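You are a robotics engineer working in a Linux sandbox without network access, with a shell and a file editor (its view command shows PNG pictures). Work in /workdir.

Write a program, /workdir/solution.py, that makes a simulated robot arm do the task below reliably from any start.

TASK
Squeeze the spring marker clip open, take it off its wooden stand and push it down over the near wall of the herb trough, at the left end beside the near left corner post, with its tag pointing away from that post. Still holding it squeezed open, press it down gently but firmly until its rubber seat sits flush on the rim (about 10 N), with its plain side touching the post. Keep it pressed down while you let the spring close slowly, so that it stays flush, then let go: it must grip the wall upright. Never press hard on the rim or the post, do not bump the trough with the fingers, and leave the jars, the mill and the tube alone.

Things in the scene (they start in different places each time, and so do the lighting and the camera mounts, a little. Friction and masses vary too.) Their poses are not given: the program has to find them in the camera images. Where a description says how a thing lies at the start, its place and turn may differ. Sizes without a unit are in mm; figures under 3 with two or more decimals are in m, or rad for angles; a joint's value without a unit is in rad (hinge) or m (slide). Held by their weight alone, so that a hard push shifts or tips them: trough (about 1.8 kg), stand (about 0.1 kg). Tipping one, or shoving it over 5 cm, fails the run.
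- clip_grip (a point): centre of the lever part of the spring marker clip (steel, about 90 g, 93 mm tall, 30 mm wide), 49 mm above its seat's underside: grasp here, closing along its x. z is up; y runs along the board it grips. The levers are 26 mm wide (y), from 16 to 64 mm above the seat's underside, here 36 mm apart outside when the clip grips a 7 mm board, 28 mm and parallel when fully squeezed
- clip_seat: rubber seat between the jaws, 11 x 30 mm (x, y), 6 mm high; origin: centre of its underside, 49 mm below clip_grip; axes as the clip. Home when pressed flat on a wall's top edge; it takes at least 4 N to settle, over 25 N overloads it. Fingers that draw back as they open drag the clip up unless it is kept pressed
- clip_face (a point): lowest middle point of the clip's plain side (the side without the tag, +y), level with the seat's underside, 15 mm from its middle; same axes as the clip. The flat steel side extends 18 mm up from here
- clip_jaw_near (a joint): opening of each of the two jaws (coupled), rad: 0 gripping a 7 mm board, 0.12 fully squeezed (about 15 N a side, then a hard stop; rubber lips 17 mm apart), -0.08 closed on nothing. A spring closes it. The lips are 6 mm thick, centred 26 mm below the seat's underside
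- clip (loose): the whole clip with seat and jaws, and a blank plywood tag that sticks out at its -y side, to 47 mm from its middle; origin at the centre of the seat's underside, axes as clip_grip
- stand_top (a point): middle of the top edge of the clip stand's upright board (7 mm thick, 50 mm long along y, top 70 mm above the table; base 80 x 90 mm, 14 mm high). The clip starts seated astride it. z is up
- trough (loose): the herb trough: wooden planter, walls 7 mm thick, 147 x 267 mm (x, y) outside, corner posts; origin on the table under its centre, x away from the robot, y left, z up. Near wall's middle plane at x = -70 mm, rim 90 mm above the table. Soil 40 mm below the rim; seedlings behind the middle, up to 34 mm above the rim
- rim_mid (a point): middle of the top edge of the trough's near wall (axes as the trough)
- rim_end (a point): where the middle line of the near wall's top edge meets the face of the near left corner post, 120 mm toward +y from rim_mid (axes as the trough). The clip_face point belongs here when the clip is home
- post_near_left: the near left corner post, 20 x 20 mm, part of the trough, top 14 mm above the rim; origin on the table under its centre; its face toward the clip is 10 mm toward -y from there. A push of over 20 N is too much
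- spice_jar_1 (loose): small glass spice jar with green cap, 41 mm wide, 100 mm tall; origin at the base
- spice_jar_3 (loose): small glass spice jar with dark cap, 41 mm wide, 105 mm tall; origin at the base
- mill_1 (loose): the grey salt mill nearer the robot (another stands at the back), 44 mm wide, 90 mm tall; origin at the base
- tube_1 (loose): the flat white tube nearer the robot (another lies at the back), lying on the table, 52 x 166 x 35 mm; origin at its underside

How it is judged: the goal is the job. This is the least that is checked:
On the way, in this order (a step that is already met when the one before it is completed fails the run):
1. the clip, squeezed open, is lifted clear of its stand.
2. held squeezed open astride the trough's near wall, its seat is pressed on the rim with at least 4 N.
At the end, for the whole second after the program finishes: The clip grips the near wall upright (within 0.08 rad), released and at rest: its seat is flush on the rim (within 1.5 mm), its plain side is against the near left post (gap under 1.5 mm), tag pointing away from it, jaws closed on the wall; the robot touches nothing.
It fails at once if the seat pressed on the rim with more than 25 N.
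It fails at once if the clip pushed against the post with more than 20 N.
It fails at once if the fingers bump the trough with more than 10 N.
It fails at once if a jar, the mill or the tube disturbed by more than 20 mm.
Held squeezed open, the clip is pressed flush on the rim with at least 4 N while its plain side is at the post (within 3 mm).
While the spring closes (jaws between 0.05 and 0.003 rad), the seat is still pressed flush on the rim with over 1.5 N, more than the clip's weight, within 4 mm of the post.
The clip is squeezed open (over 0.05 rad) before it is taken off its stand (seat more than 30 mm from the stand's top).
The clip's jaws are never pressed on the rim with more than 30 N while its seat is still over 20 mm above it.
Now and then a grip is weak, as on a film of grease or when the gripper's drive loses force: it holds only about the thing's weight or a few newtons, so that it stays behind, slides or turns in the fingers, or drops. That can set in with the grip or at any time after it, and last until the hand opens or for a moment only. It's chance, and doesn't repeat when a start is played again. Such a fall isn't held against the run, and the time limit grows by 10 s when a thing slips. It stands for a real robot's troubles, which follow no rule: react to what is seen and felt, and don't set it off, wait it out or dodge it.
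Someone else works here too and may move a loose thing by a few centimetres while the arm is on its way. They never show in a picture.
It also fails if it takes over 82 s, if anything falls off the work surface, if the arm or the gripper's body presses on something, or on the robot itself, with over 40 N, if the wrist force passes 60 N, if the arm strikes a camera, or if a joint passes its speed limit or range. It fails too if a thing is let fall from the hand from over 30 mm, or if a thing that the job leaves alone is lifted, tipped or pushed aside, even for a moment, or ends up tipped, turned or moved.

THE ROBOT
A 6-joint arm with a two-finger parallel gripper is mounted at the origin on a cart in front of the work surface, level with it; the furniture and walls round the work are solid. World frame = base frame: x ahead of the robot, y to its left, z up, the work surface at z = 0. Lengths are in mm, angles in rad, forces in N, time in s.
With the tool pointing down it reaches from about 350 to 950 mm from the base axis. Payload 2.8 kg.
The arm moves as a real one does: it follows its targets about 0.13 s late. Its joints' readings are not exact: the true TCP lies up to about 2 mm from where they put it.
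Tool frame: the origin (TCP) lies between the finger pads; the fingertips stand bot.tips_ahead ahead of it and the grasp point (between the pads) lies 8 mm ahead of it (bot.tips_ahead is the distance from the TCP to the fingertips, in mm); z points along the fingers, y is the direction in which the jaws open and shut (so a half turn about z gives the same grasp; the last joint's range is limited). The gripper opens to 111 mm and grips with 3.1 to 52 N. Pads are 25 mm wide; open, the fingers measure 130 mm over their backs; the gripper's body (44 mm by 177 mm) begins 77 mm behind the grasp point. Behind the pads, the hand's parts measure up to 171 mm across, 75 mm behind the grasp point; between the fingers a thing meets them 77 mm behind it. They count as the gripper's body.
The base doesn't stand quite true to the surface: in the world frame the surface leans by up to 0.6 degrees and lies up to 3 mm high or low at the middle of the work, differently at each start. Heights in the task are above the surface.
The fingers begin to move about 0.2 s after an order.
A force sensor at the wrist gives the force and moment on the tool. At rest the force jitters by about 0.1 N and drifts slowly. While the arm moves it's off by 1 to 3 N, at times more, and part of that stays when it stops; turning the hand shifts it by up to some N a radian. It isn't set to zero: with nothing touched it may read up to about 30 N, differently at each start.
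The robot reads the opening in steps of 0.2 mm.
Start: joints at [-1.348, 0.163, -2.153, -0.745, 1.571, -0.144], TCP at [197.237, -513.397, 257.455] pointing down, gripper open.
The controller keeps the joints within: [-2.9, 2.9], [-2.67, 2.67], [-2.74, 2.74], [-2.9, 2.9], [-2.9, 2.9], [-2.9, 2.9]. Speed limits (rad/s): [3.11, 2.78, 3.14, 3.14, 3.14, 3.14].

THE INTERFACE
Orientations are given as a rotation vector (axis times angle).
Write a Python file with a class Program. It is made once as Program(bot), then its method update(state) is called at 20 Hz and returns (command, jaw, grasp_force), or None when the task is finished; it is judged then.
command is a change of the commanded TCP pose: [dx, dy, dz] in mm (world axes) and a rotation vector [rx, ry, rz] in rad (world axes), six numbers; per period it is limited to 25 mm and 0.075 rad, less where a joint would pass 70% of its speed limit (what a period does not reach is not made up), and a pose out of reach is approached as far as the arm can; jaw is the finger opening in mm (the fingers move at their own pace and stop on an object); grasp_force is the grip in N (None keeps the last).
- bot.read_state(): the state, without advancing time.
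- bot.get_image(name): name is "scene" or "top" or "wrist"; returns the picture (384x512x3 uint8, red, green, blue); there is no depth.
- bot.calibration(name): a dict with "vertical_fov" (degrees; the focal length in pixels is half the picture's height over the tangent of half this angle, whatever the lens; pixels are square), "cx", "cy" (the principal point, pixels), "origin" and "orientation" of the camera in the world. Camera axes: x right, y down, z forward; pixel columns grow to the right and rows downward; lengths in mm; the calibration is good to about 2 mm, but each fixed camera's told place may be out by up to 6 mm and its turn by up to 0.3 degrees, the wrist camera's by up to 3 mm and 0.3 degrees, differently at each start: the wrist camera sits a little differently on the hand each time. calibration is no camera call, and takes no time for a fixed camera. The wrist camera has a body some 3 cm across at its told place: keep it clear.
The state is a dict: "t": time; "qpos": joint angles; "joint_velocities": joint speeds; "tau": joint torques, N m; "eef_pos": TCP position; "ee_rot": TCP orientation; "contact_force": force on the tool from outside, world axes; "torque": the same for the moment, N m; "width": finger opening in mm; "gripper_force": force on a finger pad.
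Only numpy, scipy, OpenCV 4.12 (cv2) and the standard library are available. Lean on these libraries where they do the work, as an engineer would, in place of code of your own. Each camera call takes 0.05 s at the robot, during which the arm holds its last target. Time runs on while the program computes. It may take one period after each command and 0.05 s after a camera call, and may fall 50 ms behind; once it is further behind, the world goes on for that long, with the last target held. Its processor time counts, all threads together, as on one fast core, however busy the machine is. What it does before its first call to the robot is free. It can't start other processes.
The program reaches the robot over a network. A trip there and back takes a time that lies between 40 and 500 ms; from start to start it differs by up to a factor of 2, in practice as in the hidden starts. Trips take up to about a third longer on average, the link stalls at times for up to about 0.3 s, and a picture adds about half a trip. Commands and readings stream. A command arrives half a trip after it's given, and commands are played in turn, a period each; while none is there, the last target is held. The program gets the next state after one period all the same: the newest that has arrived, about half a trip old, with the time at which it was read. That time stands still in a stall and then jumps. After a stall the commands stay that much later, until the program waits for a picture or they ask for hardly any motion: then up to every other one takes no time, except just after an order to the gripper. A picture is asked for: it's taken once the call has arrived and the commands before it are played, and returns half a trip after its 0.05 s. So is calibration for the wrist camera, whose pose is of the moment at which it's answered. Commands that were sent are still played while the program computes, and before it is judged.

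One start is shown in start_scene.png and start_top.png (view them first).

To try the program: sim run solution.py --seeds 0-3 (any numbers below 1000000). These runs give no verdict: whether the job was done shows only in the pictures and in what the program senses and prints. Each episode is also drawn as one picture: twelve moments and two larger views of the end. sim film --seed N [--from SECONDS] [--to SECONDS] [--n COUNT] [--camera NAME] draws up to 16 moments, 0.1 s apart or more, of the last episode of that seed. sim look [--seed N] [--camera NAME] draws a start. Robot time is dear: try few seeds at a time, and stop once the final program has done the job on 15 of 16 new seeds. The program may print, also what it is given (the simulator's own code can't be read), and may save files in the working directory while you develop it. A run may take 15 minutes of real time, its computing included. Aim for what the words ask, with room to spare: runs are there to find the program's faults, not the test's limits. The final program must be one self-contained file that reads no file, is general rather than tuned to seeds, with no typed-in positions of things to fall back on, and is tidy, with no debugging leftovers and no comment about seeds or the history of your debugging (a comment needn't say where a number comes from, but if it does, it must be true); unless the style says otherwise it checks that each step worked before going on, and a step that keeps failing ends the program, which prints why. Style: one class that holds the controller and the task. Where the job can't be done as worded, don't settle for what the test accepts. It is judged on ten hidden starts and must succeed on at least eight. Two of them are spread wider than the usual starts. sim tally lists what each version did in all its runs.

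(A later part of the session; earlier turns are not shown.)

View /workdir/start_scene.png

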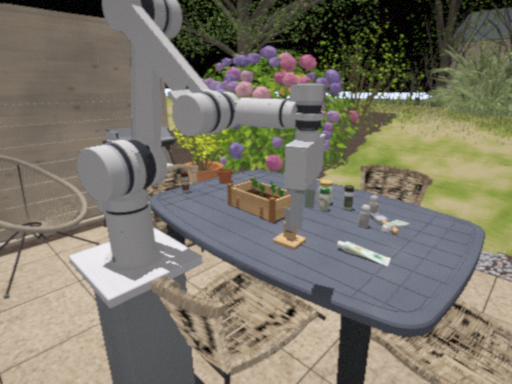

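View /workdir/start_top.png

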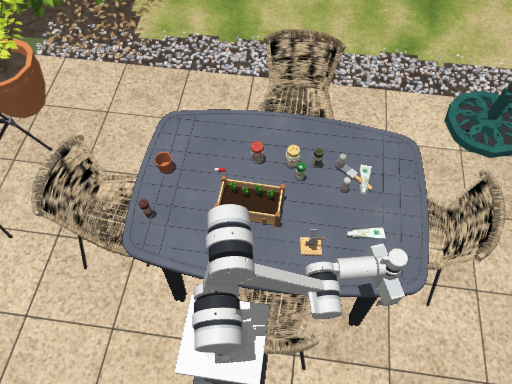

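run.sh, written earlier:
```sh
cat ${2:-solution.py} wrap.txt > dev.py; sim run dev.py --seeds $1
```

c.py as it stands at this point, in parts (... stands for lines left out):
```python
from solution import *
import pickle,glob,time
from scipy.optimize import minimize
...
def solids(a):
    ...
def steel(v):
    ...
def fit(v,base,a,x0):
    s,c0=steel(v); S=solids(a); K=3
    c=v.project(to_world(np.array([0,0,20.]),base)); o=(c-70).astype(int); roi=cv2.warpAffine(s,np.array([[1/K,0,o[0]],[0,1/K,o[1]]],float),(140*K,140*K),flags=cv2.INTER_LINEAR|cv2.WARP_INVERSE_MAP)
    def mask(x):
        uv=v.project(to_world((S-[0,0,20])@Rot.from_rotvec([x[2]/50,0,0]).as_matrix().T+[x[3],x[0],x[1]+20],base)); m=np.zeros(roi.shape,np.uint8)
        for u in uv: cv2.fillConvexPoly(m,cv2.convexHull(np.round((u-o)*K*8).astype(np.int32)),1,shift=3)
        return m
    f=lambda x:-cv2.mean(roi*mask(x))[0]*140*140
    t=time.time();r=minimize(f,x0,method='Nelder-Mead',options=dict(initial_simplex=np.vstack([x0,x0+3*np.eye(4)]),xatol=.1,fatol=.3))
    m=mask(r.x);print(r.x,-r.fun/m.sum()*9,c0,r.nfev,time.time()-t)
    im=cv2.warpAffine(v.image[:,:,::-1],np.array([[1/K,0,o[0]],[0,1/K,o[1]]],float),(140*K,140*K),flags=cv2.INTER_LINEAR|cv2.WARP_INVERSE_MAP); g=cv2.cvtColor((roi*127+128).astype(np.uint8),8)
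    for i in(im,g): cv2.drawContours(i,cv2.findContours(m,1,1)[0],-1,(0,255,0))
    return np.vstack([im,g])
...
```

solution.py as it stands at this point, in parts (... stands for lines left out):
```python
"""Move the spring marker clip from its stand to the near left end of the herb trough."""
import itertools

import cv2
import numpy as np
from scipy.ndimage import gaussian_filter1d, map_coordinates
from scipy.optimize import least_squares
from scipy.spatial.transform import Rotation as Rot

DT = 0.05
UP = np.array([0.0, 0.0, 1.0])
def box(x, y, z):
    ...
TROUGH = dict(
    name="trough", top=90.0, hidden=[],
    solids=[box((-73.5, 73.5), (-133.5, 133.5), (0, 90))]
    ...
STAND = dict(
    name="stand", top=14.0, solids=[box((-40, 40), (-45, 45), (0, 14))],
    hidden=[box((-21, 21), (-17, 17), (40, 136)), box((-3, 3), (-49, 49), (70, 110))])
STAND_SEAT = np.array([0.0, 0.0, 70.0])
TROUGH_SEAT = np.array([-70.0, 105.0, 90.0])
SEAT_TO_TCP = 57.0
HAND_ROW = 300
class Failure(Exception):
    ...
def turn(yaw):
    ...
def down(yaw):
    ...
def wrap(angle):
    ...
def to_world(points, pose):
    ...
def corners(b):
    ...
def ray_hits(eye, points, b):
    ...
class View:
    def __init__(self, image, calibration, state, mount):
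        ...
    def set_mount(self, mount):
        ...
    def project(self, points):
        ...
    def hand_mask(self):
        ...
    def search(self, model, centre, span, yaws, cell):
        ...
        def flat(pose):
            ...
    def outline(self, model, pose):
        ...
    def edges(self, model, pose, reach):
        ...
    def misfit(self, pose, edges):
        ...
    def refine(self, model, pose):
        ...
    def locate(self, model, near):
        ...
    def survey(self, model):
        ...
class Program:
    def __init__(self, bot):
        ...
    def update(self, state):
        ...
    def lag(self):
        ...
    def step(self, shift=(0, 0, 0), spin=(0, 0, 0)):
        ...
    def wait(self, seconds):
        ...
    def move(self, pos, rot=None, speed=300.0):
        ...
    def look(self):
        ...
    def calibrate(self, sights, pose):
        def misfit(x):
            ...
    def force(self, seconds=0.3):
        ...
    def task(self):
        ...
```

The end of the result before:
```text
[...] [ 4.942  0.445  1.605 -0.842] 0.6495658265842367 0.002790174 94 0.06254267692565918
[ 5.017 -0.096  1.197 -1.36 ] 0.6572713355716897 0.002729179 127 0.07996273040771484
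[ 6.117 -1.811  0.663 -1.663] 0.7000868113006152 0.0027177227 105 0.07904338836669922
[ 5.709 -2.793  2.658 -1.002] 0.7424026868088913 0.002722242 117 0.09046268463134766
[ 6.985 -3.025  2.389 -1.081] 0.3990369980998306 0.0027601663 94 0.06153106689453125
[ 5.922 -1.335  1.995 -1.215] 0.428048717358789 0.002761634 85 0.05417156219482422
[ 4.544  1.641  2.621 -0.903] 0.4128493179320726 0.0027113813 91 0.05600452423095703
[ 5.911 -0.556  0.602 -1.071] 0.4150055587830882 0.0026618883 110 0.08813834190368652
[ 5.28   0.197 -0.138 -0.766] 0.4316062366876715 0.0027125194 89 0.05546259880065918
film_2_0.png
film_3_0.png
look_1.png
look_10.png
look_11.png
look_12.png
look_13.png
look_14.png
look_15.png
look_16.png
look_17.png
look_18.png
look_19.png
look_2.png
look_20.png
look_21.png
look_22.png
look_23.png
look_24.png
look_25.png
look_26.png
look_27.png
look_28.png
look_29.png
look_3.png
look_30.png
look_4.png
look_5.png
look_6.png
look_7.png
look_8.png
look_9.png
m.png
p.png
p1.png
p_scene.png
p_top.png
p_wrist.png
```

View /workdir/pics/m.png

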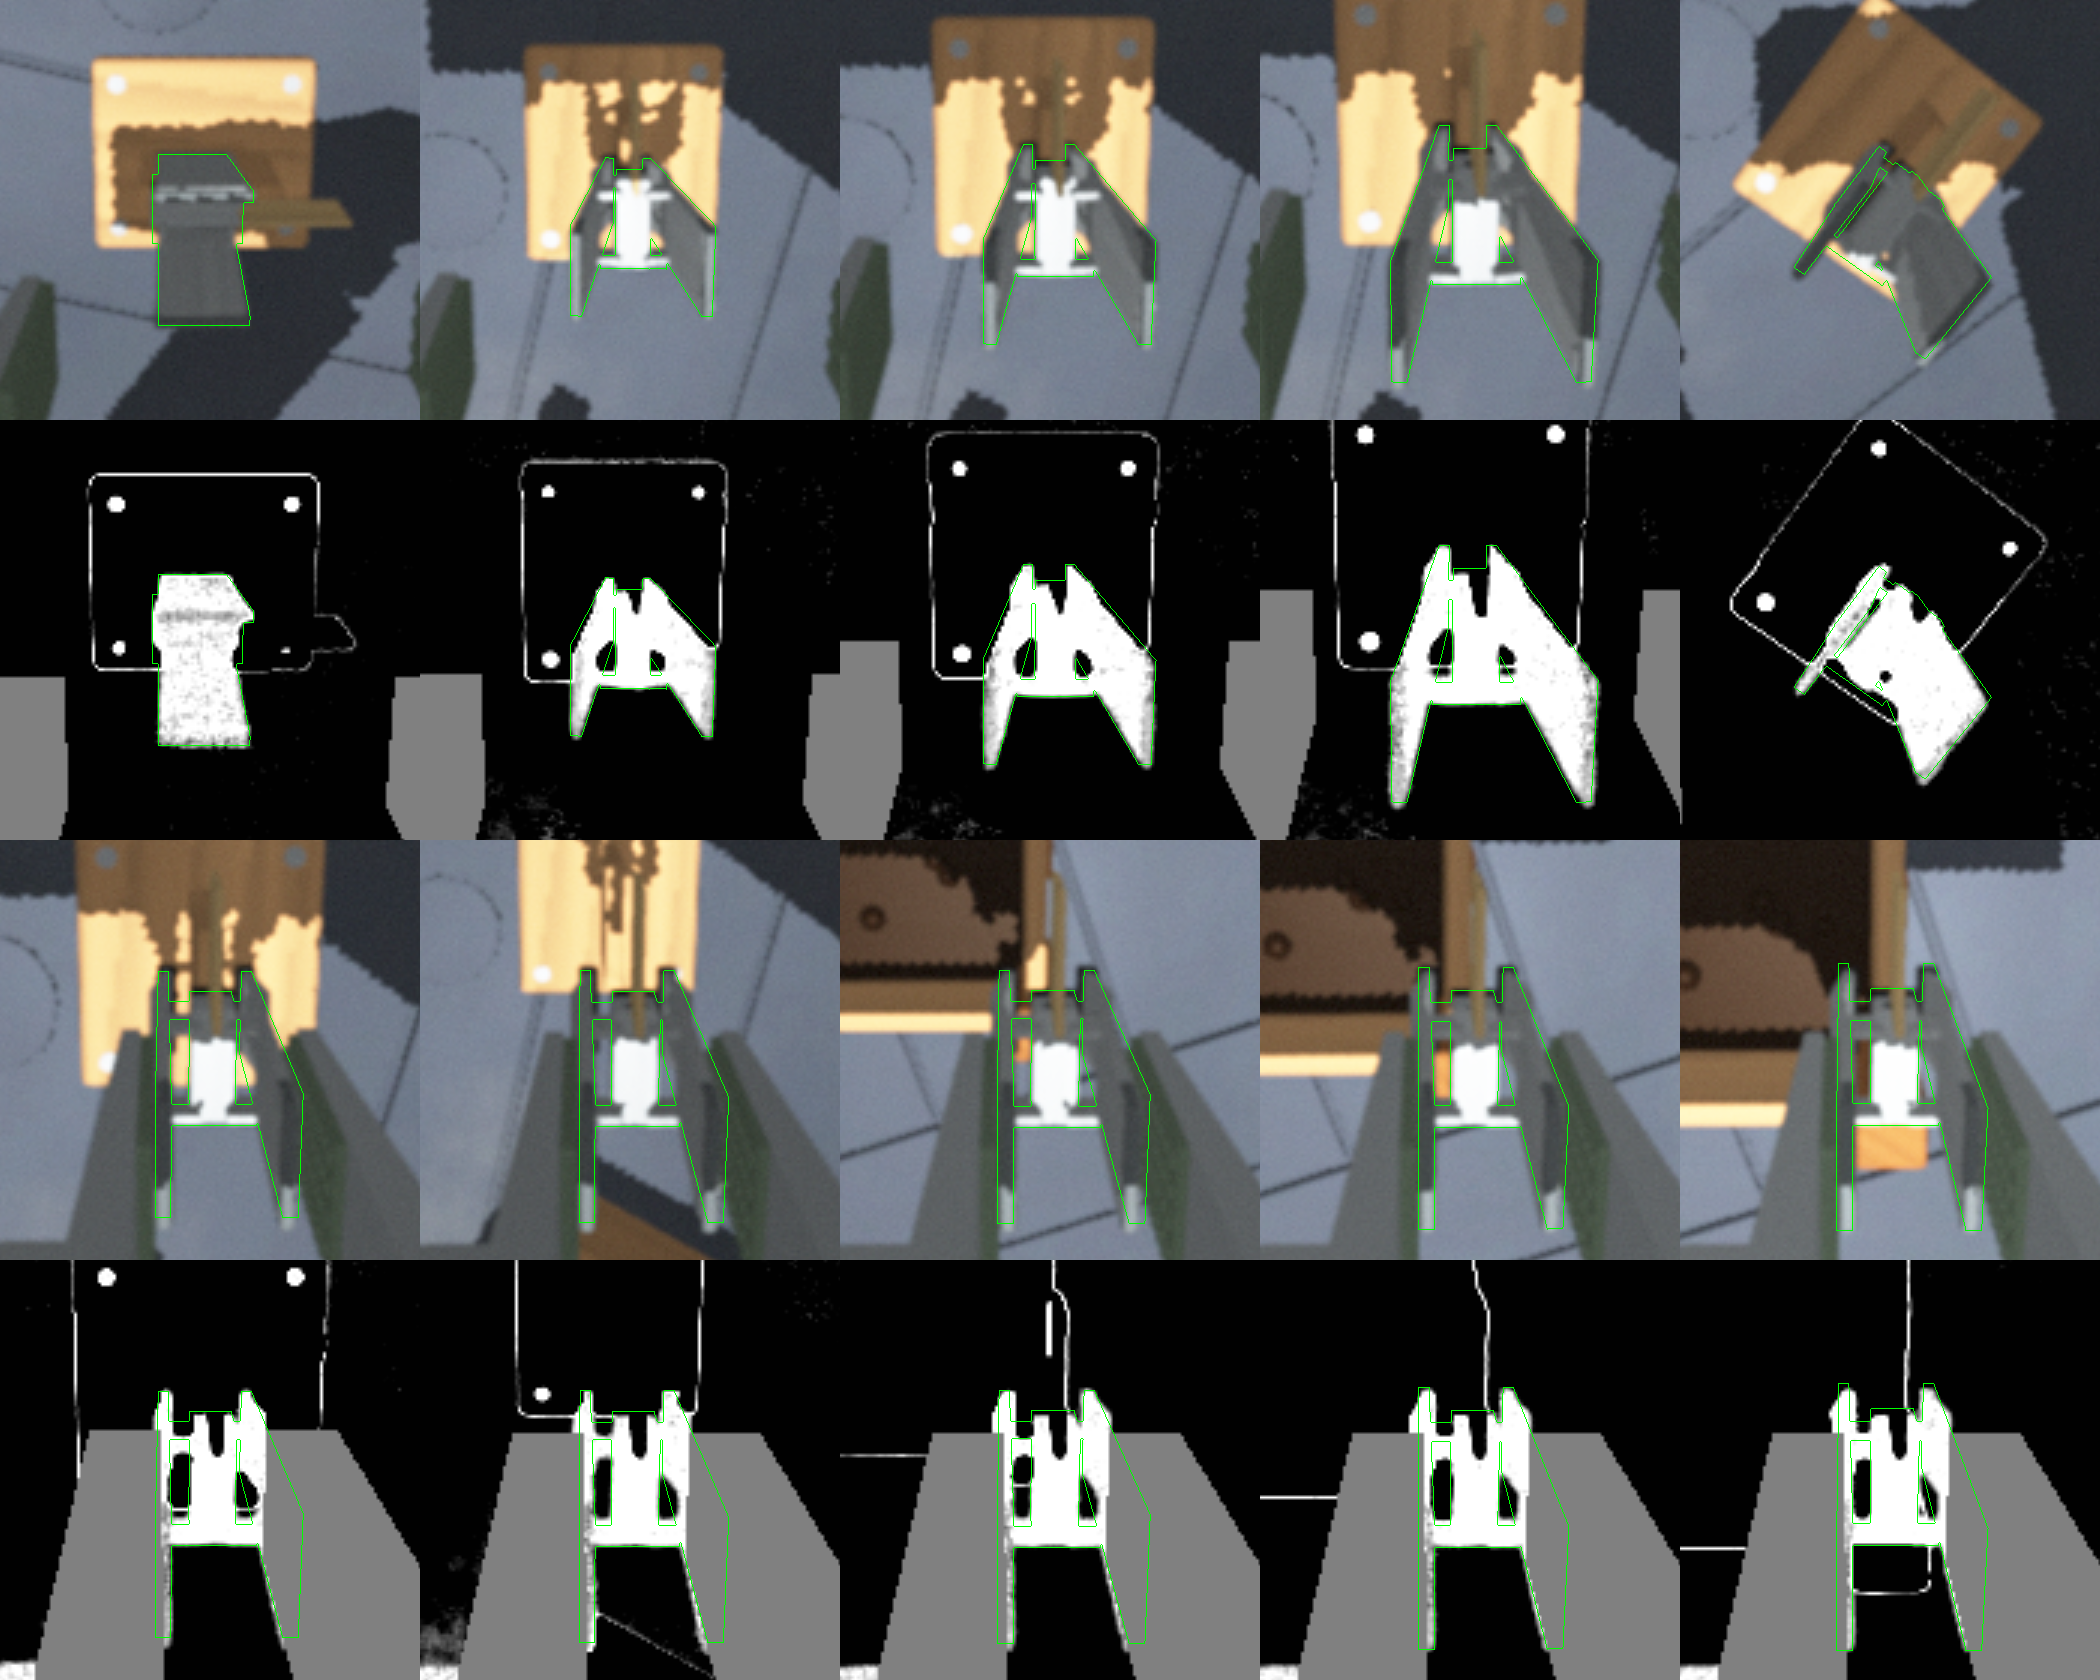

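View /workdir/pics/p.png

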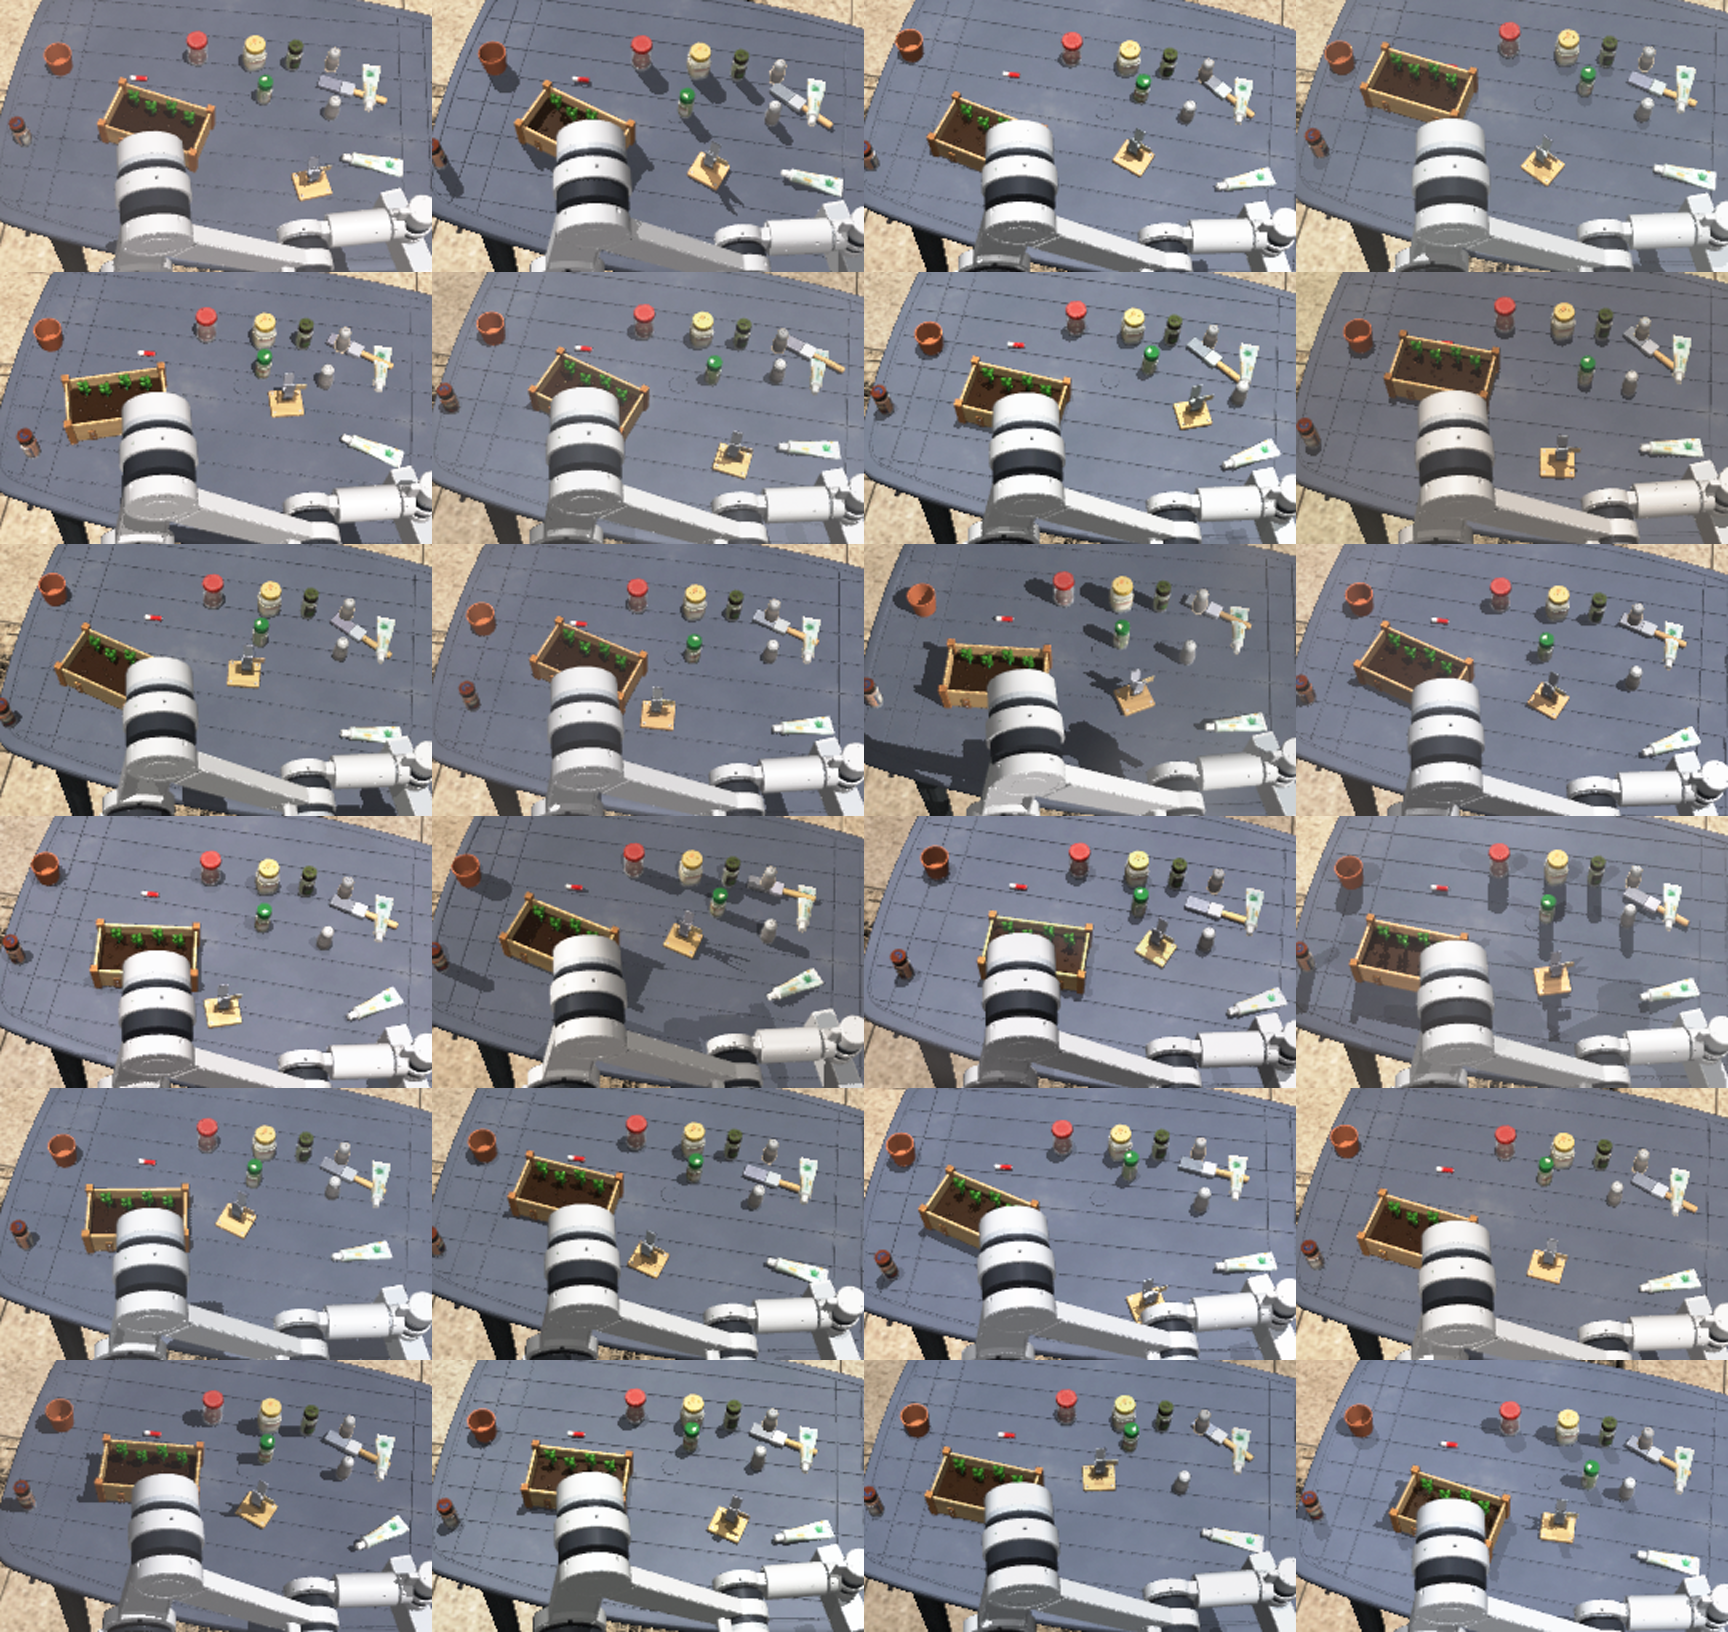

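```bash
cd /workdir; cat > solution.py <<'E'
"""Move the spring marker clip from its stand to the near left end of the herb trough.

The wrist camera finds the stand, the trough and the clip by fitting box models to its pictures; the last
millimetres (post, rim, closing of the spring) are done by feel. Lengths in mm, angles in rad, forces in N.
"""
import itertools
from collections import namedtuple
from functools import cached_property

import cv2
import numpy as np
from scipy.ndimage import gaussian_filter1d, map_coordinates
from scipy.optimize import least_squares, minimize
from scipy.spatial.transform import Rotation as Rot

DT = 0.05
X, Y, UP = np.eye(3)
DOWNWARD = Rot.from_rotvec(np.pi * X)
GRASP = Rot.from_rotvec(-np.pi / 2 * UP) * DOWNWARD  # hand in the clip's axes: camera on the tag's side

SEAT_TO_TCP = 57.0      # the grasp point is then on clip_grip
OPEN, SLACK, SQUEEZE = 76.0, 45.0, 24.0  # jaw orders: to approach, just off the levers, to squeeze
WIDTH_SQUEEZED, WIDTH_SHUT = 27.5, 40.0  # opening on the levers: fully squeezed, gripping a board
LEVER_RISE = 0.2        # the fingers rise on the clip by this much per mm of squeeze
GRIP = 40.0
PRESS = 10.0
POST_PUSH = 2.0
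POST_GAP = 6.0          # kept to the post until the seat is below its top
CARRY_HEIGHT = 230.0
HAND_ROW = 303          # the gripper's body fills the wrist picture from here down
TIME_LIMIT = 82.0


def box(x, y, z):
    """Axis-aligned box as its low and its high corner."""
    return np.array([sorted(x), sorted(y), sorted(z)], float).T


def corners(b):
    return np.array(list(itertools.product(*b.T)))


# A wooden thing in its own frame: the height of its outline, its solids, what may stand in front of them,
# the clip's place on it, and how far a picture is allowed to lean it.
Thing = namedtuple("Thing", "name top solids screens seat lean")
STAND = Thing("stand", 14.0, [box((-40, 40), (-45, 45), (0, 14))],
              [box((-21, 21), (-22, 22), (40, 136)), box((-3, 3), (-52, 52), (70, 100))],
              np.array([0.0, 0.0, 70.0]), 0.001)
TROUGH = Thing("trough", 90.0, [box((-73.5, 73.5), (-133.5, 133.5), (0, 90))]
               + [box((x - 9.4, x + 9.4), (y - 9.4, y + 9.4), (0, 104))  # rounded posts look narrower than 20
                  for x in (-70, 70) for y in (-130, 130)],
               [box((-82, -73), (-12, 12), (10, 80))], np.array([-70.0, 105.0, 90.0]), 0.004)


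def clip_solids(opening):
    """Corners of the clip's steel parts at a given jaw angle."""
    parts = [corners(box((-5.5, 5.5), (-15, 15), (0, 18)))]
    for side in (-1, 1):
        pivot = np.array([9.0 * side, 0, 16])
        swing = Rot.from_rotvec(side * (0.12 - opening) * Y)
        parts.append(corners(box((-11, 11), (12 * side, 15 * side), (10, 18))))
        parts.append(swing.apply(corners(box((10.5 * side, 14 * side), (-13, 13), (-29, 64))) - pivot) + pivot)
    return np.array(parts)


class Frame:
    """A rigid pose."""

    def __init__(self, pos, rot=Rot.identity()):
        self.pos, self.rot, self.axes = np.asarray(pos, float), rot, rot.as_matrix()

    def __call__(self, points):
        return points @ self.axes.T + self.pos

    def __mul__(self, other):
        return Frame(self(other.pos), self.rot * other.rot)

    def inv(self):
        return Frame(-self.pos @ self.axes, self.rot.inv())

    def nudged(self, change):
        """Shifted by change[:3] and turned by change[3:], both in its own axes."""
        return self * Frame(change[:3], Rot.from_rotvec(change[3:]))

    def raised(self, height):
        return Frame(self.pos + height * UP, self.rot)

    def level(self):
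        return Frame(self.pos, Rot.from_rotvec(self.yaw * UP))

    @property
    def yaw(self):
        return np.arctan2(self.axes[1, 0], self.axes[0, 0])

    @property
    def pitch(self):
        """Turn about its x, the way the clip can swing between the fingers."""
        return np.arctan2(self.axes[2, 1], self.axes[2, 2])


HAND_ON_CLIP = Frame(SEAT_TO_TCP * UP, GRASP)


class Failure(Exception):
    """The job can't go on."""


class Slip(Exception):
    """The grip is weak, or the clip has moved in it."""


def ray_hits(eye, points, b):
    d = points - eye
    t = (b[:, None, :] - eye) / np.where(abs(d) < 1e-9, 1e-9, d)
    return t.min(0).max(1) < t.max(0).min(1)


class View:
    """One wrist picture and the model fits that can be made in it."""

    def __init__(self, image, lens, hand, mount, width, holding):
        self.rgb = image.astype(np.float32)
        self.focal = image.shape[0] / 2 / np.tan(np.radians(lens["vertical_fov"] / 2))
        self.centre = np.array([lens["cx"], lens["cy"]])
        self.hand, self.camera, self.width, self.holding = hand, hand * mount, width, holding
        self.wood = self.rgb[..., 0] - 0.85 * self.rgb[..., 2]
        red, _, blue = cv2.split(cv2.GaussianBlur(self.rgb, (0, 0), 0.6))
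        warmth = (red - blue) / (red + blue + 20)
        self.warmth = warmth - np.median(warmth[HAND_ROW + 25:])  # the grey gripper body is the white balance

    def project(self, points):
        q = (points - self.camera.pos) @ self.camera.axes
        return self.centre + self.focal * q[..., :2] / np.maximum(q[..., 2:], 1.0)

    def cover(self, boxes):
        """Pixels hidden by the gripper's body and by boxes in the tool frame."""
        mask = np.zeros(self.wood.shape, np.uint8)
        mask[HAND_ROW:] = 1
        for b in boxes:
            cv2.fillConvexPoly(mask, cv2.convexHull(np.round(self.project(self.hand(corners(b)))).astype(np.int32)), 1)
        return mask > 0

    def fingers(self, margin):
        half = self.width / 2
        return [box((-14, 14), (s * (half - margin), s * (half + 13)), (-60, 20)) for s in (-1, 1)]

    @cached_property
    def hidden(self):
        clip = [box((-24, 24), (-20, 20), (-10, 92)), box((0, 54), (-4, 4), (25, 62))] if self.holding else []
        return self.cover(self.fingers(3) + clip)

    @cached_property
    def steel(self):
        """+1 where a pixel is neutral grey, -1 where it is wood, soil or the bluish table, 0 where hidden."""
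        grey = np.minimum((0.05 - abs(self.warmth)) / 0.02, (cv2.blur(self.rgb[..., 1], (2, 2)) - 40) / 10)
        return np.where(self.cover(self.fingers(0)), 0, np.clip(grey, -1, 1)).astype(np.float32)

    @cached_property
    def warm(self):
        """+1 where a pixel has the colour of wood, -1 where not, 0 where hidden."""
        return np.where(self.hidden, 0, np.clip((self.warmth - 0.09) / 0.05, -1, 1)).astype(np.float32)

    def search(self, thing, centre, span, yaws, cell):
        """Best match (score, pose) of the thing's silhouette within span of centre, in a plan view."""
        eye, band = self.camera.pos, 3
        points = np.array([corners(b) for b in thing.solids])
        poses = [Frame([*centre, 0], Rot.from_rotvec(yaw * UP)) for yaw in yaws]
        rays = np.array([pose(points) for pose in poses]) - eye
        shapes = ((eye + rays * (thing.top - eye[2]) / rays[..., 2:])[..., :2] - centre) / cell
        half, reach = int(abs(shapes).max()) + band + 2, int(span / cell)
        steps = np.arange(-half - reach, half + reach + 1) * cell
        grid = np.stack(np.broadcast_arrays(centre[0] + steps, centre[1] + steps[:, None], thing.top), -1)
        plan = cv2.remap(self.warm, self.project(grid).astype(np.float32), None, cv2.INTER_LINEAR)
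        kernel = cv2.getStructuringElement(cv2.MORPH_ELLIPSE, (2 * band + 1,) * 2)
        matches = []
        for pose, shape in zip(poses, shapes):
            mask = np.zeros((2 * half + 1,) * 2, np.uint8)
            for solid in np.round(shape + half).astype(np.int32):
                cv2.fillConvexPoly(mask, cv2.convexHull(solid), 1)
            inner, outer = mask - cv2.erode(mask, kernel), cv2.dilate(mask, kernel) - mask
            template = (inner / inner.sum() - outer / outer.sum()).astype(np.float32)
            _, score, _, at = cv2.minMaxLoc(cv2.matchTemplate(plan, template, cv2.TM_CCORR))
            matches.append((score, Frame([*(centre + (np.array(at) - reach) * cell), 0], pose.rot)))
        return max(matches, key=lambda match: match[0])

    def outline(self, thing, pose):
        """Points on the thing's visible silhouette, with the directions along it and out of it."""
        eye = pose.inv()(self.camera.pos)
        rows = []
        for b, a in itertools.product(thing.solids, range(3)):
            i, j, along = (a + 1) % 3, (a + 2) % 3, np.eye(3)[a]
            for si, sj in itertools.product((0, 1), repeat=2):
                if ((eye[i] > b[si, i]) == si) == ((eye[j] > b[sj, j]) == sj):
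                    continue
                p = np.zeros((int((b[1, a] - b[0, a]) / 4), 3))
                p[:, a], p[:, i], p[:, j] = np.linspace(b[0, a] + 3, b[1, a] - 3, len(p)), b[si, i], b[sj, j]
                out = np.cross(along, p[0] - eye)
                out *= np.sign(out @ (p[0] - b.mean(0))) / np.linalg.norm(out)
                rows.append(np.stack(np.broadcast_arrays(p, along, out)))
        p, along, out = np.concatenate(rows, axis=1)
        seen = np.ones(len(p), bool)
        for b in thing.solids:
            seen &= ~ray_hits(eye, p + 0.3 * out, b) & ~ray_hits(eye, p + 3 * out, b)
        for b in thing.screens:
            seen &= ~ray_hits(eye, p, b)
        return p[seen], along[seen], out[seen]

    def edges(self, thing, pose, reach):
        """Where the wood ends within reach pixels of the outline: (points, pixels, normals), number sought."""
        p, along, out = self.outline(thing, pose)
        uv = self.project(pose(p))
        tangent = self.project(pose(p + along)) - uv
        tangent /= np.linalg.norm(tangent, axis=1, keepdims=True) + 1e-9
        normal = tangent[:, ::-1] * [1, -1]
        normal *= np.sign(((self.project(pose(p + out)) - uv) * normal).sum(1))[:, None]
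        seen = map_coordinates(self.hidden.view(np.uint8), uv.T[::-1], order=0, cval=1) == 0
        p, uv, tangent, normal = p[seen], uv[seen], tangent[seen], normal[seen]
        s = np.arange(-reach - 2, reach + 2.01, 0.25)
        line = uv[:, None] + s[:, None] * normal[:, None]
        profile = np.mean([map_coordinates(self.wood, (line + k * tangent[:, None]).T[::-1], order=1, mode="nearest").T
                           for k in (-1, 0, 1)], axis=0)
        fall = -4 * gaussian_filter1d(profile, 2.5, axis=1, order=1)
        peak = np.argmax(fall[:, 8:-8] * (profile[:, 16:] < 0.5 * profile[:, :-16]), axis=1) + 8
        a, b, c = (fall[np.arange(len(peak)), peak + k] for k in (-1, 0, 1))
        found = (b > 4) & (b >= a) & (b >= c)
        shift = s[peak] + 0.125 * (a - c) / np.minimum(a - 2 * b + c, -1e-6)
        return (p[found], (uv + shift[:, None] * normal)[found], normal[found]), len(p)

    def misfit(self, pose, edges):
        p, uv, normal = edges
        return ((self.project(pose(p)) - uv) * normal).sum(1)

    def locate(self, thing, near):
        """The thing's pose, sought round an earlier one, and the share of its outline that fits."""
        _, pose = self.search(thing, near.pos[:2], 75, near.yaw + np.arange(-0.48, 0.49, 0.06), 2.5)
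        _, start = self.search(thing, pose.pos[:2], 12, pose.yaw + np.arange(-0.06, 0.07, 0.03), 2.0)
        change = np.zeros(6)
        for reach in (7, 4, 2):
            edges, sought = self.edges(thing, start.nudged(change), reach)
            if len(edges[0]) < 20:
                return start, 0.0
            change = least_squares(
                lambda x: np.r_[self.misfit(start.nudged(x), edges), x[2] / 6, x[3:5] / thing.lean],
                change, loss="soft_l1", f_scale=0.5, x_scale="jac", max_nfev=12).x
        pose = start.nudged(change)
        return pose, np.sum(abs(self.misfit(pose, edges)) < 1.0) / sought

    def survey(self, thing):
        """As locate, but sought over the arm's whole reach."""
        yaws = np.arange(-np.pi / 2, np.pi / 2, 0.13)
        tiles = itertools.product((400.0, 640.0, 880.0), (-480.0, -240.0, 0.0, 240.0, 480.0))
        matches = sorted((self.search(thing, np.array(c), 125, yaws, 5.0) for c in tiles), key=lambda m: -m[0])
        _, best = matches[0]
        turned = best.nudged(np.r_[0, 0, 0, -np.copysign(np.pi / 2, best.yaw) * UP])
        guesses = [turned] + [pose for _, pose in matches[:3]]
        return max((self.locate(thing, pose) for pose in guesses), key=lambda fit: fit[1])

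    def steel_counter(self, around):
        """A function of solids: the steel pixels they cover less the other pixels, and the two together."""
        zoom, half = 2, 80
        origin = np.round(self.project(around)) - half
        patch = cv2.warpAffine(self.steel, np.c_[np.eye(2) / zoom, origin], (2 * half * zoom,) * 2,
                               flags=cv2.INTER_LINEAR | cv2.WARP_INVERSE_MAP)
        layers = cv2.merge([patch, abs(patch)])

        def count(solids):
            mask = np.zeros(patch.shape, np.uint8)
            for uv in np.round((self.project(solids) - origin) * zoom * 16).astype(np.int32):
                cv2.fillConvexPoly(mask, cv2.convexHull(uv), 1, shift=4)
            return np.array(cv2.mean(layers, mask)[:2]) * cv2.countNonZero(mask) / zoom ** 2
        return count


def fit_clip(views, guess, opening):
    """The clip's pose, sought round a guess, and how well its silhouette fits (1 at best)."""
    middle = 25 * UP
    solids = clip_solids(opening) - middle
    counters = [view.steel_counter(guess(middle)) for view in views]

    def place(x):
        return guess * Frame(x[:3] + middle, Rot.from_rotvec(x[3] / 50 * X))

    def count(x):
        points = place(x)(solids)
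        return sum(counter(points) for counter in counters)

    def cost(x):
        return 3.0 * abs(x[2:]).sum() - count(x)[0]  # height and pitch leave the guess only on good evidence

    def polish(x, size):
        simplex = np.vstack([x, x + size * np.eye(4)])
        return minimize(cost, x, method="Nelder-Mead",
                        options=dict(initial_simplex=simplex, xatol=0.15, fatol=1.0, maxfev=160))

    best = polish(min((np.array([0, y, 0, 0.0]) for y in range(-16, 17, 4)), key=cost), 2.0)
    if np.divide(*count(best.x) + [0, 1]) < 0.8:
        grid = itertools.product([0.0], range(-35, 36, 7), (-16, -8, 0, 8, 16), range(-24, 25, 8))
        for x in sorted(map(np.array, grid), key=cost)[:2]:
            best = min(best, polish(x, 3.0), key=lambda result: result.fun)
    net, total = count(best.x)
    return place(best.x) * Frame(-middle), net / (total + 50)


class Program:
    """The controller and the task. Motions are generators that yield one command per period."""

    def __init__(self, bot):
        self.bot = bot
        self.state = bot.read_state()
        self.target = self.hand()
        self.jaw = OPEN
        self.stalled = False
        self.zero = np.zeros(3)
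        self.held = None        # the clip's pose in the tool frame while it is held
        self.poses = {}         # the latest pose of the stand and of the trough, by name
        self.lens = self.mount = self.lag = None
        self.steps = self.task()

    def update(self, state):
        self.stalled = state["t"] <= self.state["t"]
        self.state = state
        try:
            return next(self.steps), self.jaw, GRIP
        except StopIteration:
            return None
        except Failure as failure:
            print(f"Stopped at {state['t']:.1f} s: {failure}")
            return None

    # Motion and touch

    def hand(self):
        return Frame(self.state["eef_pos"], Rot.from_rotvec(self.state["ee_rot"]))

    def force(self):
        return self.state["contact_force"] - self.zero

    def step(self, shift=np.zeros(3), spin=np.zeros(3)):
        self.target = Frame(self.target.pos + shift, Rot.from_rotvec(spin) * self.target.rot)
        return np.r_[shift, spin]

    def wait(self, seconds):
        for _ in range(int(np.ceil(seconds / DT))):
            yield self.step()

    def move(self, goal, speed=350.0, guard=None):
        """Move smoothly to a hand pose. With a guard, turn back and return False at a force above it."""
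        start = self.target
        shift, spin = goal.pos - start.pos, (goal.rot * start.rot.inv()).as_rotvec()
        length = np.linalg.norm(shift)
        seconds = max(1.5 * length / speed, 1.5 * np.linalg.norm(spin) / 1.3, np.sqrt(length / 200), 0.2)
        u = np.linspace(0, 1, int(np.ceil(seconds / DT)) + 1)
        for share in np.diff(3 * u ** 2 - 2 * u ** 3):
            if guard and np.linalg.norm(self.force()) > guard:
                yield from self.move(start)
                return False
            yield self.step(share * shift, share * spin)
        return True

    def trimmed(self, goal):
        """The goal, offset by what joint friction now leaves between the resting hand and its target."""
        return Frame(goal.pos + np.clip(self.target.pos - self.hand().pos, -1.5, 1.5), goal.rot)

    def tare(self):
        readings = []
        for _ in range(4):
            readings.append(self.state["contact_force"])
            yield self.step()
        self.zero = np.mean(readings, axis=0)

    def comply(self, axes, error, feed=np.zeros(3)):
        """One period of force control: give way to the force error (in the given axes), at a pace the lag allows."""
        if self.stalled:
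            return self.step(feed)
        return self.step(feed + axes @ np.clip(np.multiply(error, [0.1, 0.3, 0.1]), -1.2, 1.2) * DT / self.lag)

    def press_error(self, axes, press=PRESS):
        """How far the force is from the bands that keep the clip centred, against the post and pressed down."""
        force = self.force() @ axes
        return force - np.clip(force, [-1.5, -POST_PUSH - 3, press], [1.5, -POST_PUSH, press + 4])

    def check_squeezed(self):
        if abs(self.state["width"] - WIDTH_SQUEEZED) > 2.0:
            raise Slip(f"the opening is {self.state['width']:.1f} mm")

    # Sight

    def meet_camera(self):
        """Read the lens and the told mount, and time the link. The arm must be at rest."""
        times = []
        for _ in range(3):
            self.lens = self.bot.calibration("wrist")
            self.state = self.bot.read_state()
            times.append(self.state["t"])
        self.lag = 0.25 + 1.2 * np.diff(times).min()
        self.mount = self.hand().inv() * Frame(self.lens["origin"], Rot.from_rotvec(self.lens["orientation"]))

    def look(self):
        yield from self.wait(0.35)
        image = self.bot.get_image("wrist")
        self.state = self.bot.read_state()
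        return View(image, self.lens, self.hand(), self.mount, self.state["width"], self.held is not None)

    def survey(self, things):
        """Find things anywhere on the table, from high above it."""
        for side in (0, 1, -1):
            overlook = Frame([400, 150 * side - 40, 510], Rot.from_rotvec(-0.19 * Y) * DOWNWARD)
            yield from self.move(overlook, speed=450)
            view = yield from self.look()
            fits = {thing: view.survey(things[thing]) for thing in range(len(things))}
            print('DBG survey', [(p.pos, p.yaw, q) for p, q in fits.values()])
            self.poses.update({things[i].name: pose for i, (pose, fit) in fits.items() if fit > 0.6})
            things = [things[i] for i, (_, fit) in fits.items() if fit <= 0.6]
            if not things:
                return
        raise Failure(f"the {things[0].name} can't be found")

    def track(self, thing):
        """Look at a thing again. Returns the view and how far the clip's place on it is from where it was thought."""
        before = self.seat(thing)
        for _ in range(3):
            view = yield from self.look()
            pose, fit = view.locate(thing, self.poses[thing.name])
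            print('DBG track %.1f' % self.state['t'], thing.name, pose(thing.seat), '%.3f %.2f' % (pose.yaw, fit), view.hand.pos - self.target.pos)
            if fit > 0.55:
                self.poses[thing.name] = pose
                after = self.seat(thing)
                return view, np.linalg.norm((after.pos - before.pos)[:2]) + 50 * (after.rot * before.rot.inv()).magnitude()
            if self.target.pos[2] < CARRY_HEIGHT:
                yield from self.move(self.target.raised(30), speed=80)
        raise Failure(f"the {thing.name} is out of sight")

    def seat(self, thing):
        """The clip's upright pose on a thing: the middle of the stand's board, or home on the trough."""
        return (self.poses[thing.name] * Frame(thing.seat)).level()

    def calibrate(self):
        """Correct the camera's place on the hand from two views of the stand, a quarter turn apart."""
        for _ in range(3):
            above = self.seat(STAND).raised(130)
            yield from self.move(above * Frame(np.zeros(3), DOWNWARD))
            across, _ = yield from self.track(STAND)
            first = self.poses[STAND.name]
            yield from self.move(above * Frame(np.zeros(3), GRASP))
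            along, _ = yield from self.track(STAND)
            apart = (self.poses[STAND.name].pos - first.pos)[:2]
            if np.linalg.norm(apart) < 9:
                shift = np.linalg.solve((across.hand.axes - along.hand.axes)[:2, :2], apart)
                self.mount = Frame(self.mount.pos + [*shift, 0], self.mount.rot)
                for view in (across, along):
                    view.camera = view.hand * self.mount
                self.poses[STAND.name] = Frame(first.pos + across.hand.axes[:, :2] @ shift, first.rot)
                print('DBG shift', shift, self.lag)
                return [across, along]
        raise Failure("the stand doesn't keep still")

    def find_clip(self, thing, views, guess):
        """The clip's pose relative to its place on a thing."""
        clip, fit = fit_clip(views, self.seat(thing) * guess, 0.0)
        clip = self.seat(thing).inv() * clip
        print('DBG clip', clip.pos, '%.3f %.2f' % (clip.pitch, fit))
        if fit < 0.5:
            raise Failure(f"the clip isn't on the {thing.name}")
        return clip

    def check_held(self, view):
        """See where the clip is in the fingers. Returns how far it has moved there."""
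        clip, fit = fit_clip([view], view.hand * self.held, 0.12)
        seen = view.hand.inv() * clip
        change = self.held.inv() * seen
        print('DBG held', (HAND_ON_CLIP * seen).pos, '%.3f %.2f' % ((HAND_ON_CLIP * seen).pitch, fit))
        if fit < 0.5:
            raise Slip("the clip isn't seen between the fingers")
        return change

    # The job

    def grasp(self, thing, clip):
        """Put the open fingers round the levers of the clip, which sits on a thing."""
        self.jaw = OPEN
        for _ in range(4):
            yield from self.move((self.seat(thing) * clip * HAND_ON_CLIP).raised(38))
            _, moved = yield from self.track(thing)
            if moved > 5:
                continue
            yield from self.tare()
            goal = self.seat(thing) * clip * HAND_ON_CLIP
            if not (yield from self.move(self.trimmed(goal), speed=50, guard=6)):
                continue
            _, moved = yield from self.track(thing)
            if moved < 4:
                return
            yield from self.move(goal.raised(38), speed=80)
        raise Failure("the fingers can't be put round the clip")

    def squeeze(self):
        """Squeeze the clip open where it sits, and feel that the grip bears a firm press."""
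        self.jaw = SLACK
        yield from self.tare()
        for jaw in np.arange(SLACK, SQUEEZE, -1.0):
            self.jaw = jaw
            yield self.step(UP * 0.6 * LEVER_RISE * (WIDTH_SQUEEZED < jaw < WIDTH_SHUT))
        self.jaw = SQUEEZE - 4
        deadline = self.state["t"] + 1.0 + self.lag
        while self.state["gripper_force"] < 0.8 * GRIP and self.state["t"] < deadline:
            yield self.step()
        self.held = HAND_ON_CLIP.inv()
        print('DBG squeezed', self.state['width'], self.force() @ self.target.axes)
        self.check_squeezed()
        start = self.target.pos[2]
        while self.force()[2] < 7:
            if start - self.target.pos[2] > 4:
                raise Slip("the fingers slide on the levers")
            yield self.comply(np.eye(3), -12 * UP)

    def lift_off_stand(self):
        """Lift the clip, first a little way, where it is still astride the board, to see that it comes along."""
        yield from self.move(self.target.raised(12), speed=25)
        change = self.check_held((yield from self.look()))
        self.check_squeezed()
        if change.pos[2] < -6 or abs(change.pitch) > 0.12:
            raise Slip("the clip stays behind")
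        yield from self.move(Frame([*self.target.pos[:2], CARRY_HEIGHT], self.target.rot), speed=150)

    def placing(self, height, gap):
        """The hand's pose that holds the clip upright over the wall, at a height over the rim and a gap to the post."""
        return self.seat(TROUGH) * Frame([0, -gap, height]) * self.held.inv()

    def straddle_wall(self):
        """Carry the clip to the trough and lower it over the wall until its seat is just below the post's top."""
        yield from self.move(self.placing(80, POST_GAP))
        for _ in range(4):
            yield from self.track(TROUGH)
            yield from self.move(self.placing(48, POST_GAP), speed=100)
            view, moved = yield from self.track(TROUGH)
            self.check_squeezed()
            change = self.check_held(view)
            if moved < 3:
                self.held = self.held * Frame(change.pos * [0.6, 1, 0])
                yield from self.tare()
                if (yield from self.move(self.trimmed(self.placing(6, POST_GAP)), speed=30, guard=5)):
                    return
        raise Failure("the clip won't go over the wall")

    def press_home(self):
        """Slide the clip against the post, then down it until the seat is pressed on the rim."""
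        axes = self.seat(TROUGH).axes
        yield from self.wait(self.lag)
        yield from self.tare()
        start = self.target.pos
        while self.force() @ axes[:, 1] > -1.5:
            self.check_squeezed()
            if (self.target.pos - start) @ axes[:, 1] > POST_GAP + 8:
                raise Slip("the post isn't felt")
            yield self.comply(axes, 4 * Y)
        print('DBG post %.1f' % self.state['t'], (self.seat(TROUGH).inv() * self.hand() * self.held).pos)
        firm = 0.0
        while firm < 0.3 + self.lag / 2:
            self.check_squeezed()
            if start[2] - self.target.pos[2] > 14:
                raise Slip("the fingers slide on the levers")
            firm = firm + DT if self.force()[2] > PRESS - 1.5 else 0.0
            yield self.comply(axes, self.press_error(axes))
        print('DBG rim %.1f' % self.state['t'], (self.seat(TROUGH).inv() * self.hand() * self.held).pos, self.force() @ axes)

    def ease_shut(self):
        """Let the spring close slowly, keeping the seat pressed. Returns the least press while the jaws closed."""
        axes = self.seat(TROUGH).axes
        rate = 0.15
        presses = []
        for jaw in np.arange(WIDTH_SQUEEZED - 1.5, SLACK + 1, rate):
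            self.jaw = jaw
            closing = WIDTH_SQUEEZED < jaw < WIDTH_SHUT
            if 34 < self.state["width"] < WIDTH_SHUT - 0.8:
                presses.append(self.force()[2])
            error = self.press_error(axes, PRESS - 2) * (jaw < WIDTH_SHUT)
            yield self.comply(axes, error, -UP * LEVER_RISE * rate * closing)
        print('DBG shut', np.round(presses[::2], 1))
        return min(presses, default=0.0)

    def let_go(self):
        self.jaw, self.held = OPEN, None
        deadline = self.state["t"] + 2.0 + self.lag
        while self.state["width"] < OPEN - 12 and self.state["t"] < deadline:
            yield self.step()
        yield from self.move(self.target.raised(50), speed=100)

    def inspect(self, thing, guess):
        """Look at the released clip from its end and from its side."""
        end, _ = yield from self.track(thing)
        yield from self.move(self.seat(thing) * Frame([100, guess.pos[1] + 25, 60]) * HAND_ON_CLIP)
        side = yield from self.look()
        return self.find_clip(thing, [end, side], guess)

    def task(self):
        self.meet_camera()
        yield from self.survey([STAND, TROUGH])
        views = yield from self.calibrate()
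        clip = self.find_clip(STAND, views, Frame(np.zeros(3)))
        clip = Frame(clip.pos * Y)
        try:
            yield from self.grasp(STAND, clip)
            yield from self.squeeze()
            yield from self.lift_off_stand()
            yield from self.straddle_wall()
            yield from self.press_home()
            yield from self.ease_shut()
        except Slip as slip:
            print('SLIP', self.state['t'], slip)
            yield from self.look()
            yield from self.wait(1)
            yield from self.look()
            return
        yield from self.let_go()
        yield from self.inspect(TROUGH, Frame(np.zeros(3)))
E
python3 - <<'E'
s=open('wrap.txt').read()
s=s.replace("def get_image(s, n): s.im = s.b.get_image(n); return s.im","def get_image(s, n):\n        im = s.b.get_image(n); s.rec.append((im, s.c, s.b.read_state())); return im")
s=s.replace("c = s.b.calibration(n); s.rec.append((s.im, c, s.b.read_state())); return c","s.c = s.b.calibration(n); return s.c")
s=s.replace("s.pos.copy(), s.jaw, s.rot.as_rotvec()","s.target.pos.copy(), s.jaw, s.target.rot.as_rotvec()").replace("s.mount), open","(s.mount.pos, s.mount.rot.as_rotvec(), {k: (p.pos, p.rot.as_rotvec()) for k, p in s.poses.items()})), open")
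open('wrap.txt','w').write(s)
E
bash run.sh 0-2
```

```text
seed 0: ran (37.0 s, 1.01 s of it while the program computed)
  peaks (forces smoothed over 0.04 s; joint_speed as a share of its limit): {'wrist_N': 44.88, 'joint_speed': 0.4}
  printed:
    DBG survey [(array([ 613.894, -176.161,   -3.579]), np.float64(0.22585034196699627), np.float64(1.0)), (array([586.035, 122.426,   3.537]), np.float64(-0.3354603078024123), np.float64(0.853125))]
    DBG track 5.3 stand [ 610.092 -176.894   72.227] 0.222 1.00 [-0.346  0.361 -0.847]
    DBG track 7.7 stand [ 611.938 -172.9     72.902] 0.225 1.00 [ 0.375 -1.003  0.567]
    DBG shift [ 3.085 -0.393] 0.31
    DBG clip [-1.249  5.616 -2.577] 0.031 0.79
    DBG track 8.7 stand [ 612.753 -175.729   72.428] 0.226 0.97 [ 0.261 -0.808 -0.481]
    DBG track 10.6 stand [ 612.372 -175.988   72.029] 0.227 0.95 [ 0.084 -0.453  0.588]
    DBG squeezed 27.299999999999997 [ -4.624  10.43  -43.176]
    DBG held [-0.948 -0.191 -1.367] 0.041 0.70
    DBG track 16.5 trough [554.286 239.73   97.3  ] -0.345 0.97 [-0.052 -0.467  0.982]
    DBG track 17.6 trough [554.057 239.69   97.174] -0.345 0.98 [-0.493  0.793 -0.687]
    DBG held [-0.954 -0.645 -0.027] 0.024 0.77
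    DBG post 22.4 [ 0.705 -0.653  7.274]
    DBG rim 25.7 [1.276 0.748 0.935] [-7.658 -5.292 14.56 ]
    DBG shut [16.9 18.9 18.1 17.2 14.3 12.5 10.1  7.5  5.2  3.8  4.9 11.8 11.6 14.2 14.8 15.  14.8 14.1  9.1]
    DBG track 34.4 trough [554.22  239.682 100.127] -0.344 0.84 [-0.148  0.103  0.8  ]
    DBG clip [-3.306  3.182 -6.556] 0.046 0.82
    data/r002_72280.pkl
seed 1: ran (37.95 s, 1.18 s of it while the program computed)
  peaks (forces smoothed over 0.04 s; joint_speed as a share of its limit): {'wrist_N': 35.69, 'joint_speed': 0.4}
  printed:
    DBG survey [(array([ 388.101, -235.947,    5.692]), np.float64(-0.09019665107596975), np.float64(1.0)), (array([515.54 , 218.122,  -2.727]), np.float64(0.3569951197079952), np.float64(0.696078431372549))]
    DBG track 5.4 stand [ 387.163 -237.094   72.304] -0.095 1.00 [ 0.234 -0.026  0.018]
    DBG track 7.7 stand [ 391.557 -236.851   72.815] -0.095 1.00 [-0.123 -0.725  0.792]
    DBG shift [2.494 1.856] 0.30004
    DBG clip [ 0.125 -4.914 -0.473] -0.002 0.64
    DBG track 8.8 stand [ 389.064 -238.852   71.388] -0.096 1.00 [ 0.503 -0.401  1.494]
    DBG track 10.8 stand [ 388.93  -238.532   71.365] -0.094 0.97 [ 0.052 -0.518  0.641]
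    DBG squeezed 27.299999999999997 [ -5.621   8.32  -35.728]
    DBG held [-0.616  2.106 -0.431] 0.052 0.60
    DBG track 17.2 trough [405.33  282.848  93.917] 0.357 0.96 [-0.28  -0.829  0.86 ]
    DBG track 18.1 trough [405.054 282.499  93.36 ] 0.356 0.98 [-0.134 -0.042 -0.722]
    DBG held [-0.641 -0.466  0.085] 0.021 0.80
    DBG post 22.9 [0.784 0.491 7.824]
    DBG rim 26.8 [ 0.655  1.763 -1.583] [-2.848 -2.833  9.726]
    DBG shut [12.2 12.5 12.4 13.2 13.  11.7 11.4 11.1 11.9  9.8 12.  11.8 12.1 12.1 12.2 10.1  9.9  9.5  7.4]
    DBG track 35.3 trough [405.484 284.31   93.072] 0.352 0.80 [-0.454 -0.51   0.327]
    DBG clip [-0.266 -0.916  9.831] 0.018 0.79
    data/r003_20512.pkl
seed 2: ran (16.88 s, 0.87 s of it while the program computed)
  peaks (forces smoothed over 0.04 s; joint_speed as a share of its limit): {'wrist_N': 43.97, 'joint_speed': 0.4}
  printed:
    DBG survey [(array([ 617.297, -172.285,    1.575]), np.float64(-0.44149644847249864), np.float64(0.9846153846153847)), (array([604.965, 128.544,  -3.56 ]), np.float64(-0.2823211604740979), np.float64(0.8031746031746032))]
    DBG track 5.4 stand [ 615.044 -170.694   69.939] -0.450 1.00 [-0.308  0.245 -0.66 ]
    DBG track 7.8 stand [ 618.262 -166.99    69.665] -0.456 1.00 [ 0.493 -0.904  0.428]
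    DBG shift [ 3.023 -1.698] 0.31995999999999997
    DBG clip [-0.309  1.438 -1.382] 0.010 0.76
    DBG track 8.9 stand [ 618.378 -170.149   68.922] -0.456 1.00 [-0.222 -0.695 -1.116]
    DBG track 10.7 stand [ 618.454 -170.449   68.659] -0.457 1.00 [ 0.087 -0.437  0.611]
    DBG squeezed 27.456 [  0.076  11.586 -42.727]
    DBG held [-0.068  1.183 -6.547] -0.001 0.66
    SLIP 13.4417 the clip stays behind
    data/r001_16888.pkl
seed 0 drawn, picture: /workdir/pics/film_6_0.png
seed 1 drawn, picture: /workdir/pics/film_6_1.png
seed 2 drawn, picture: /workdir/pics/film_6_2.png
3 run
```

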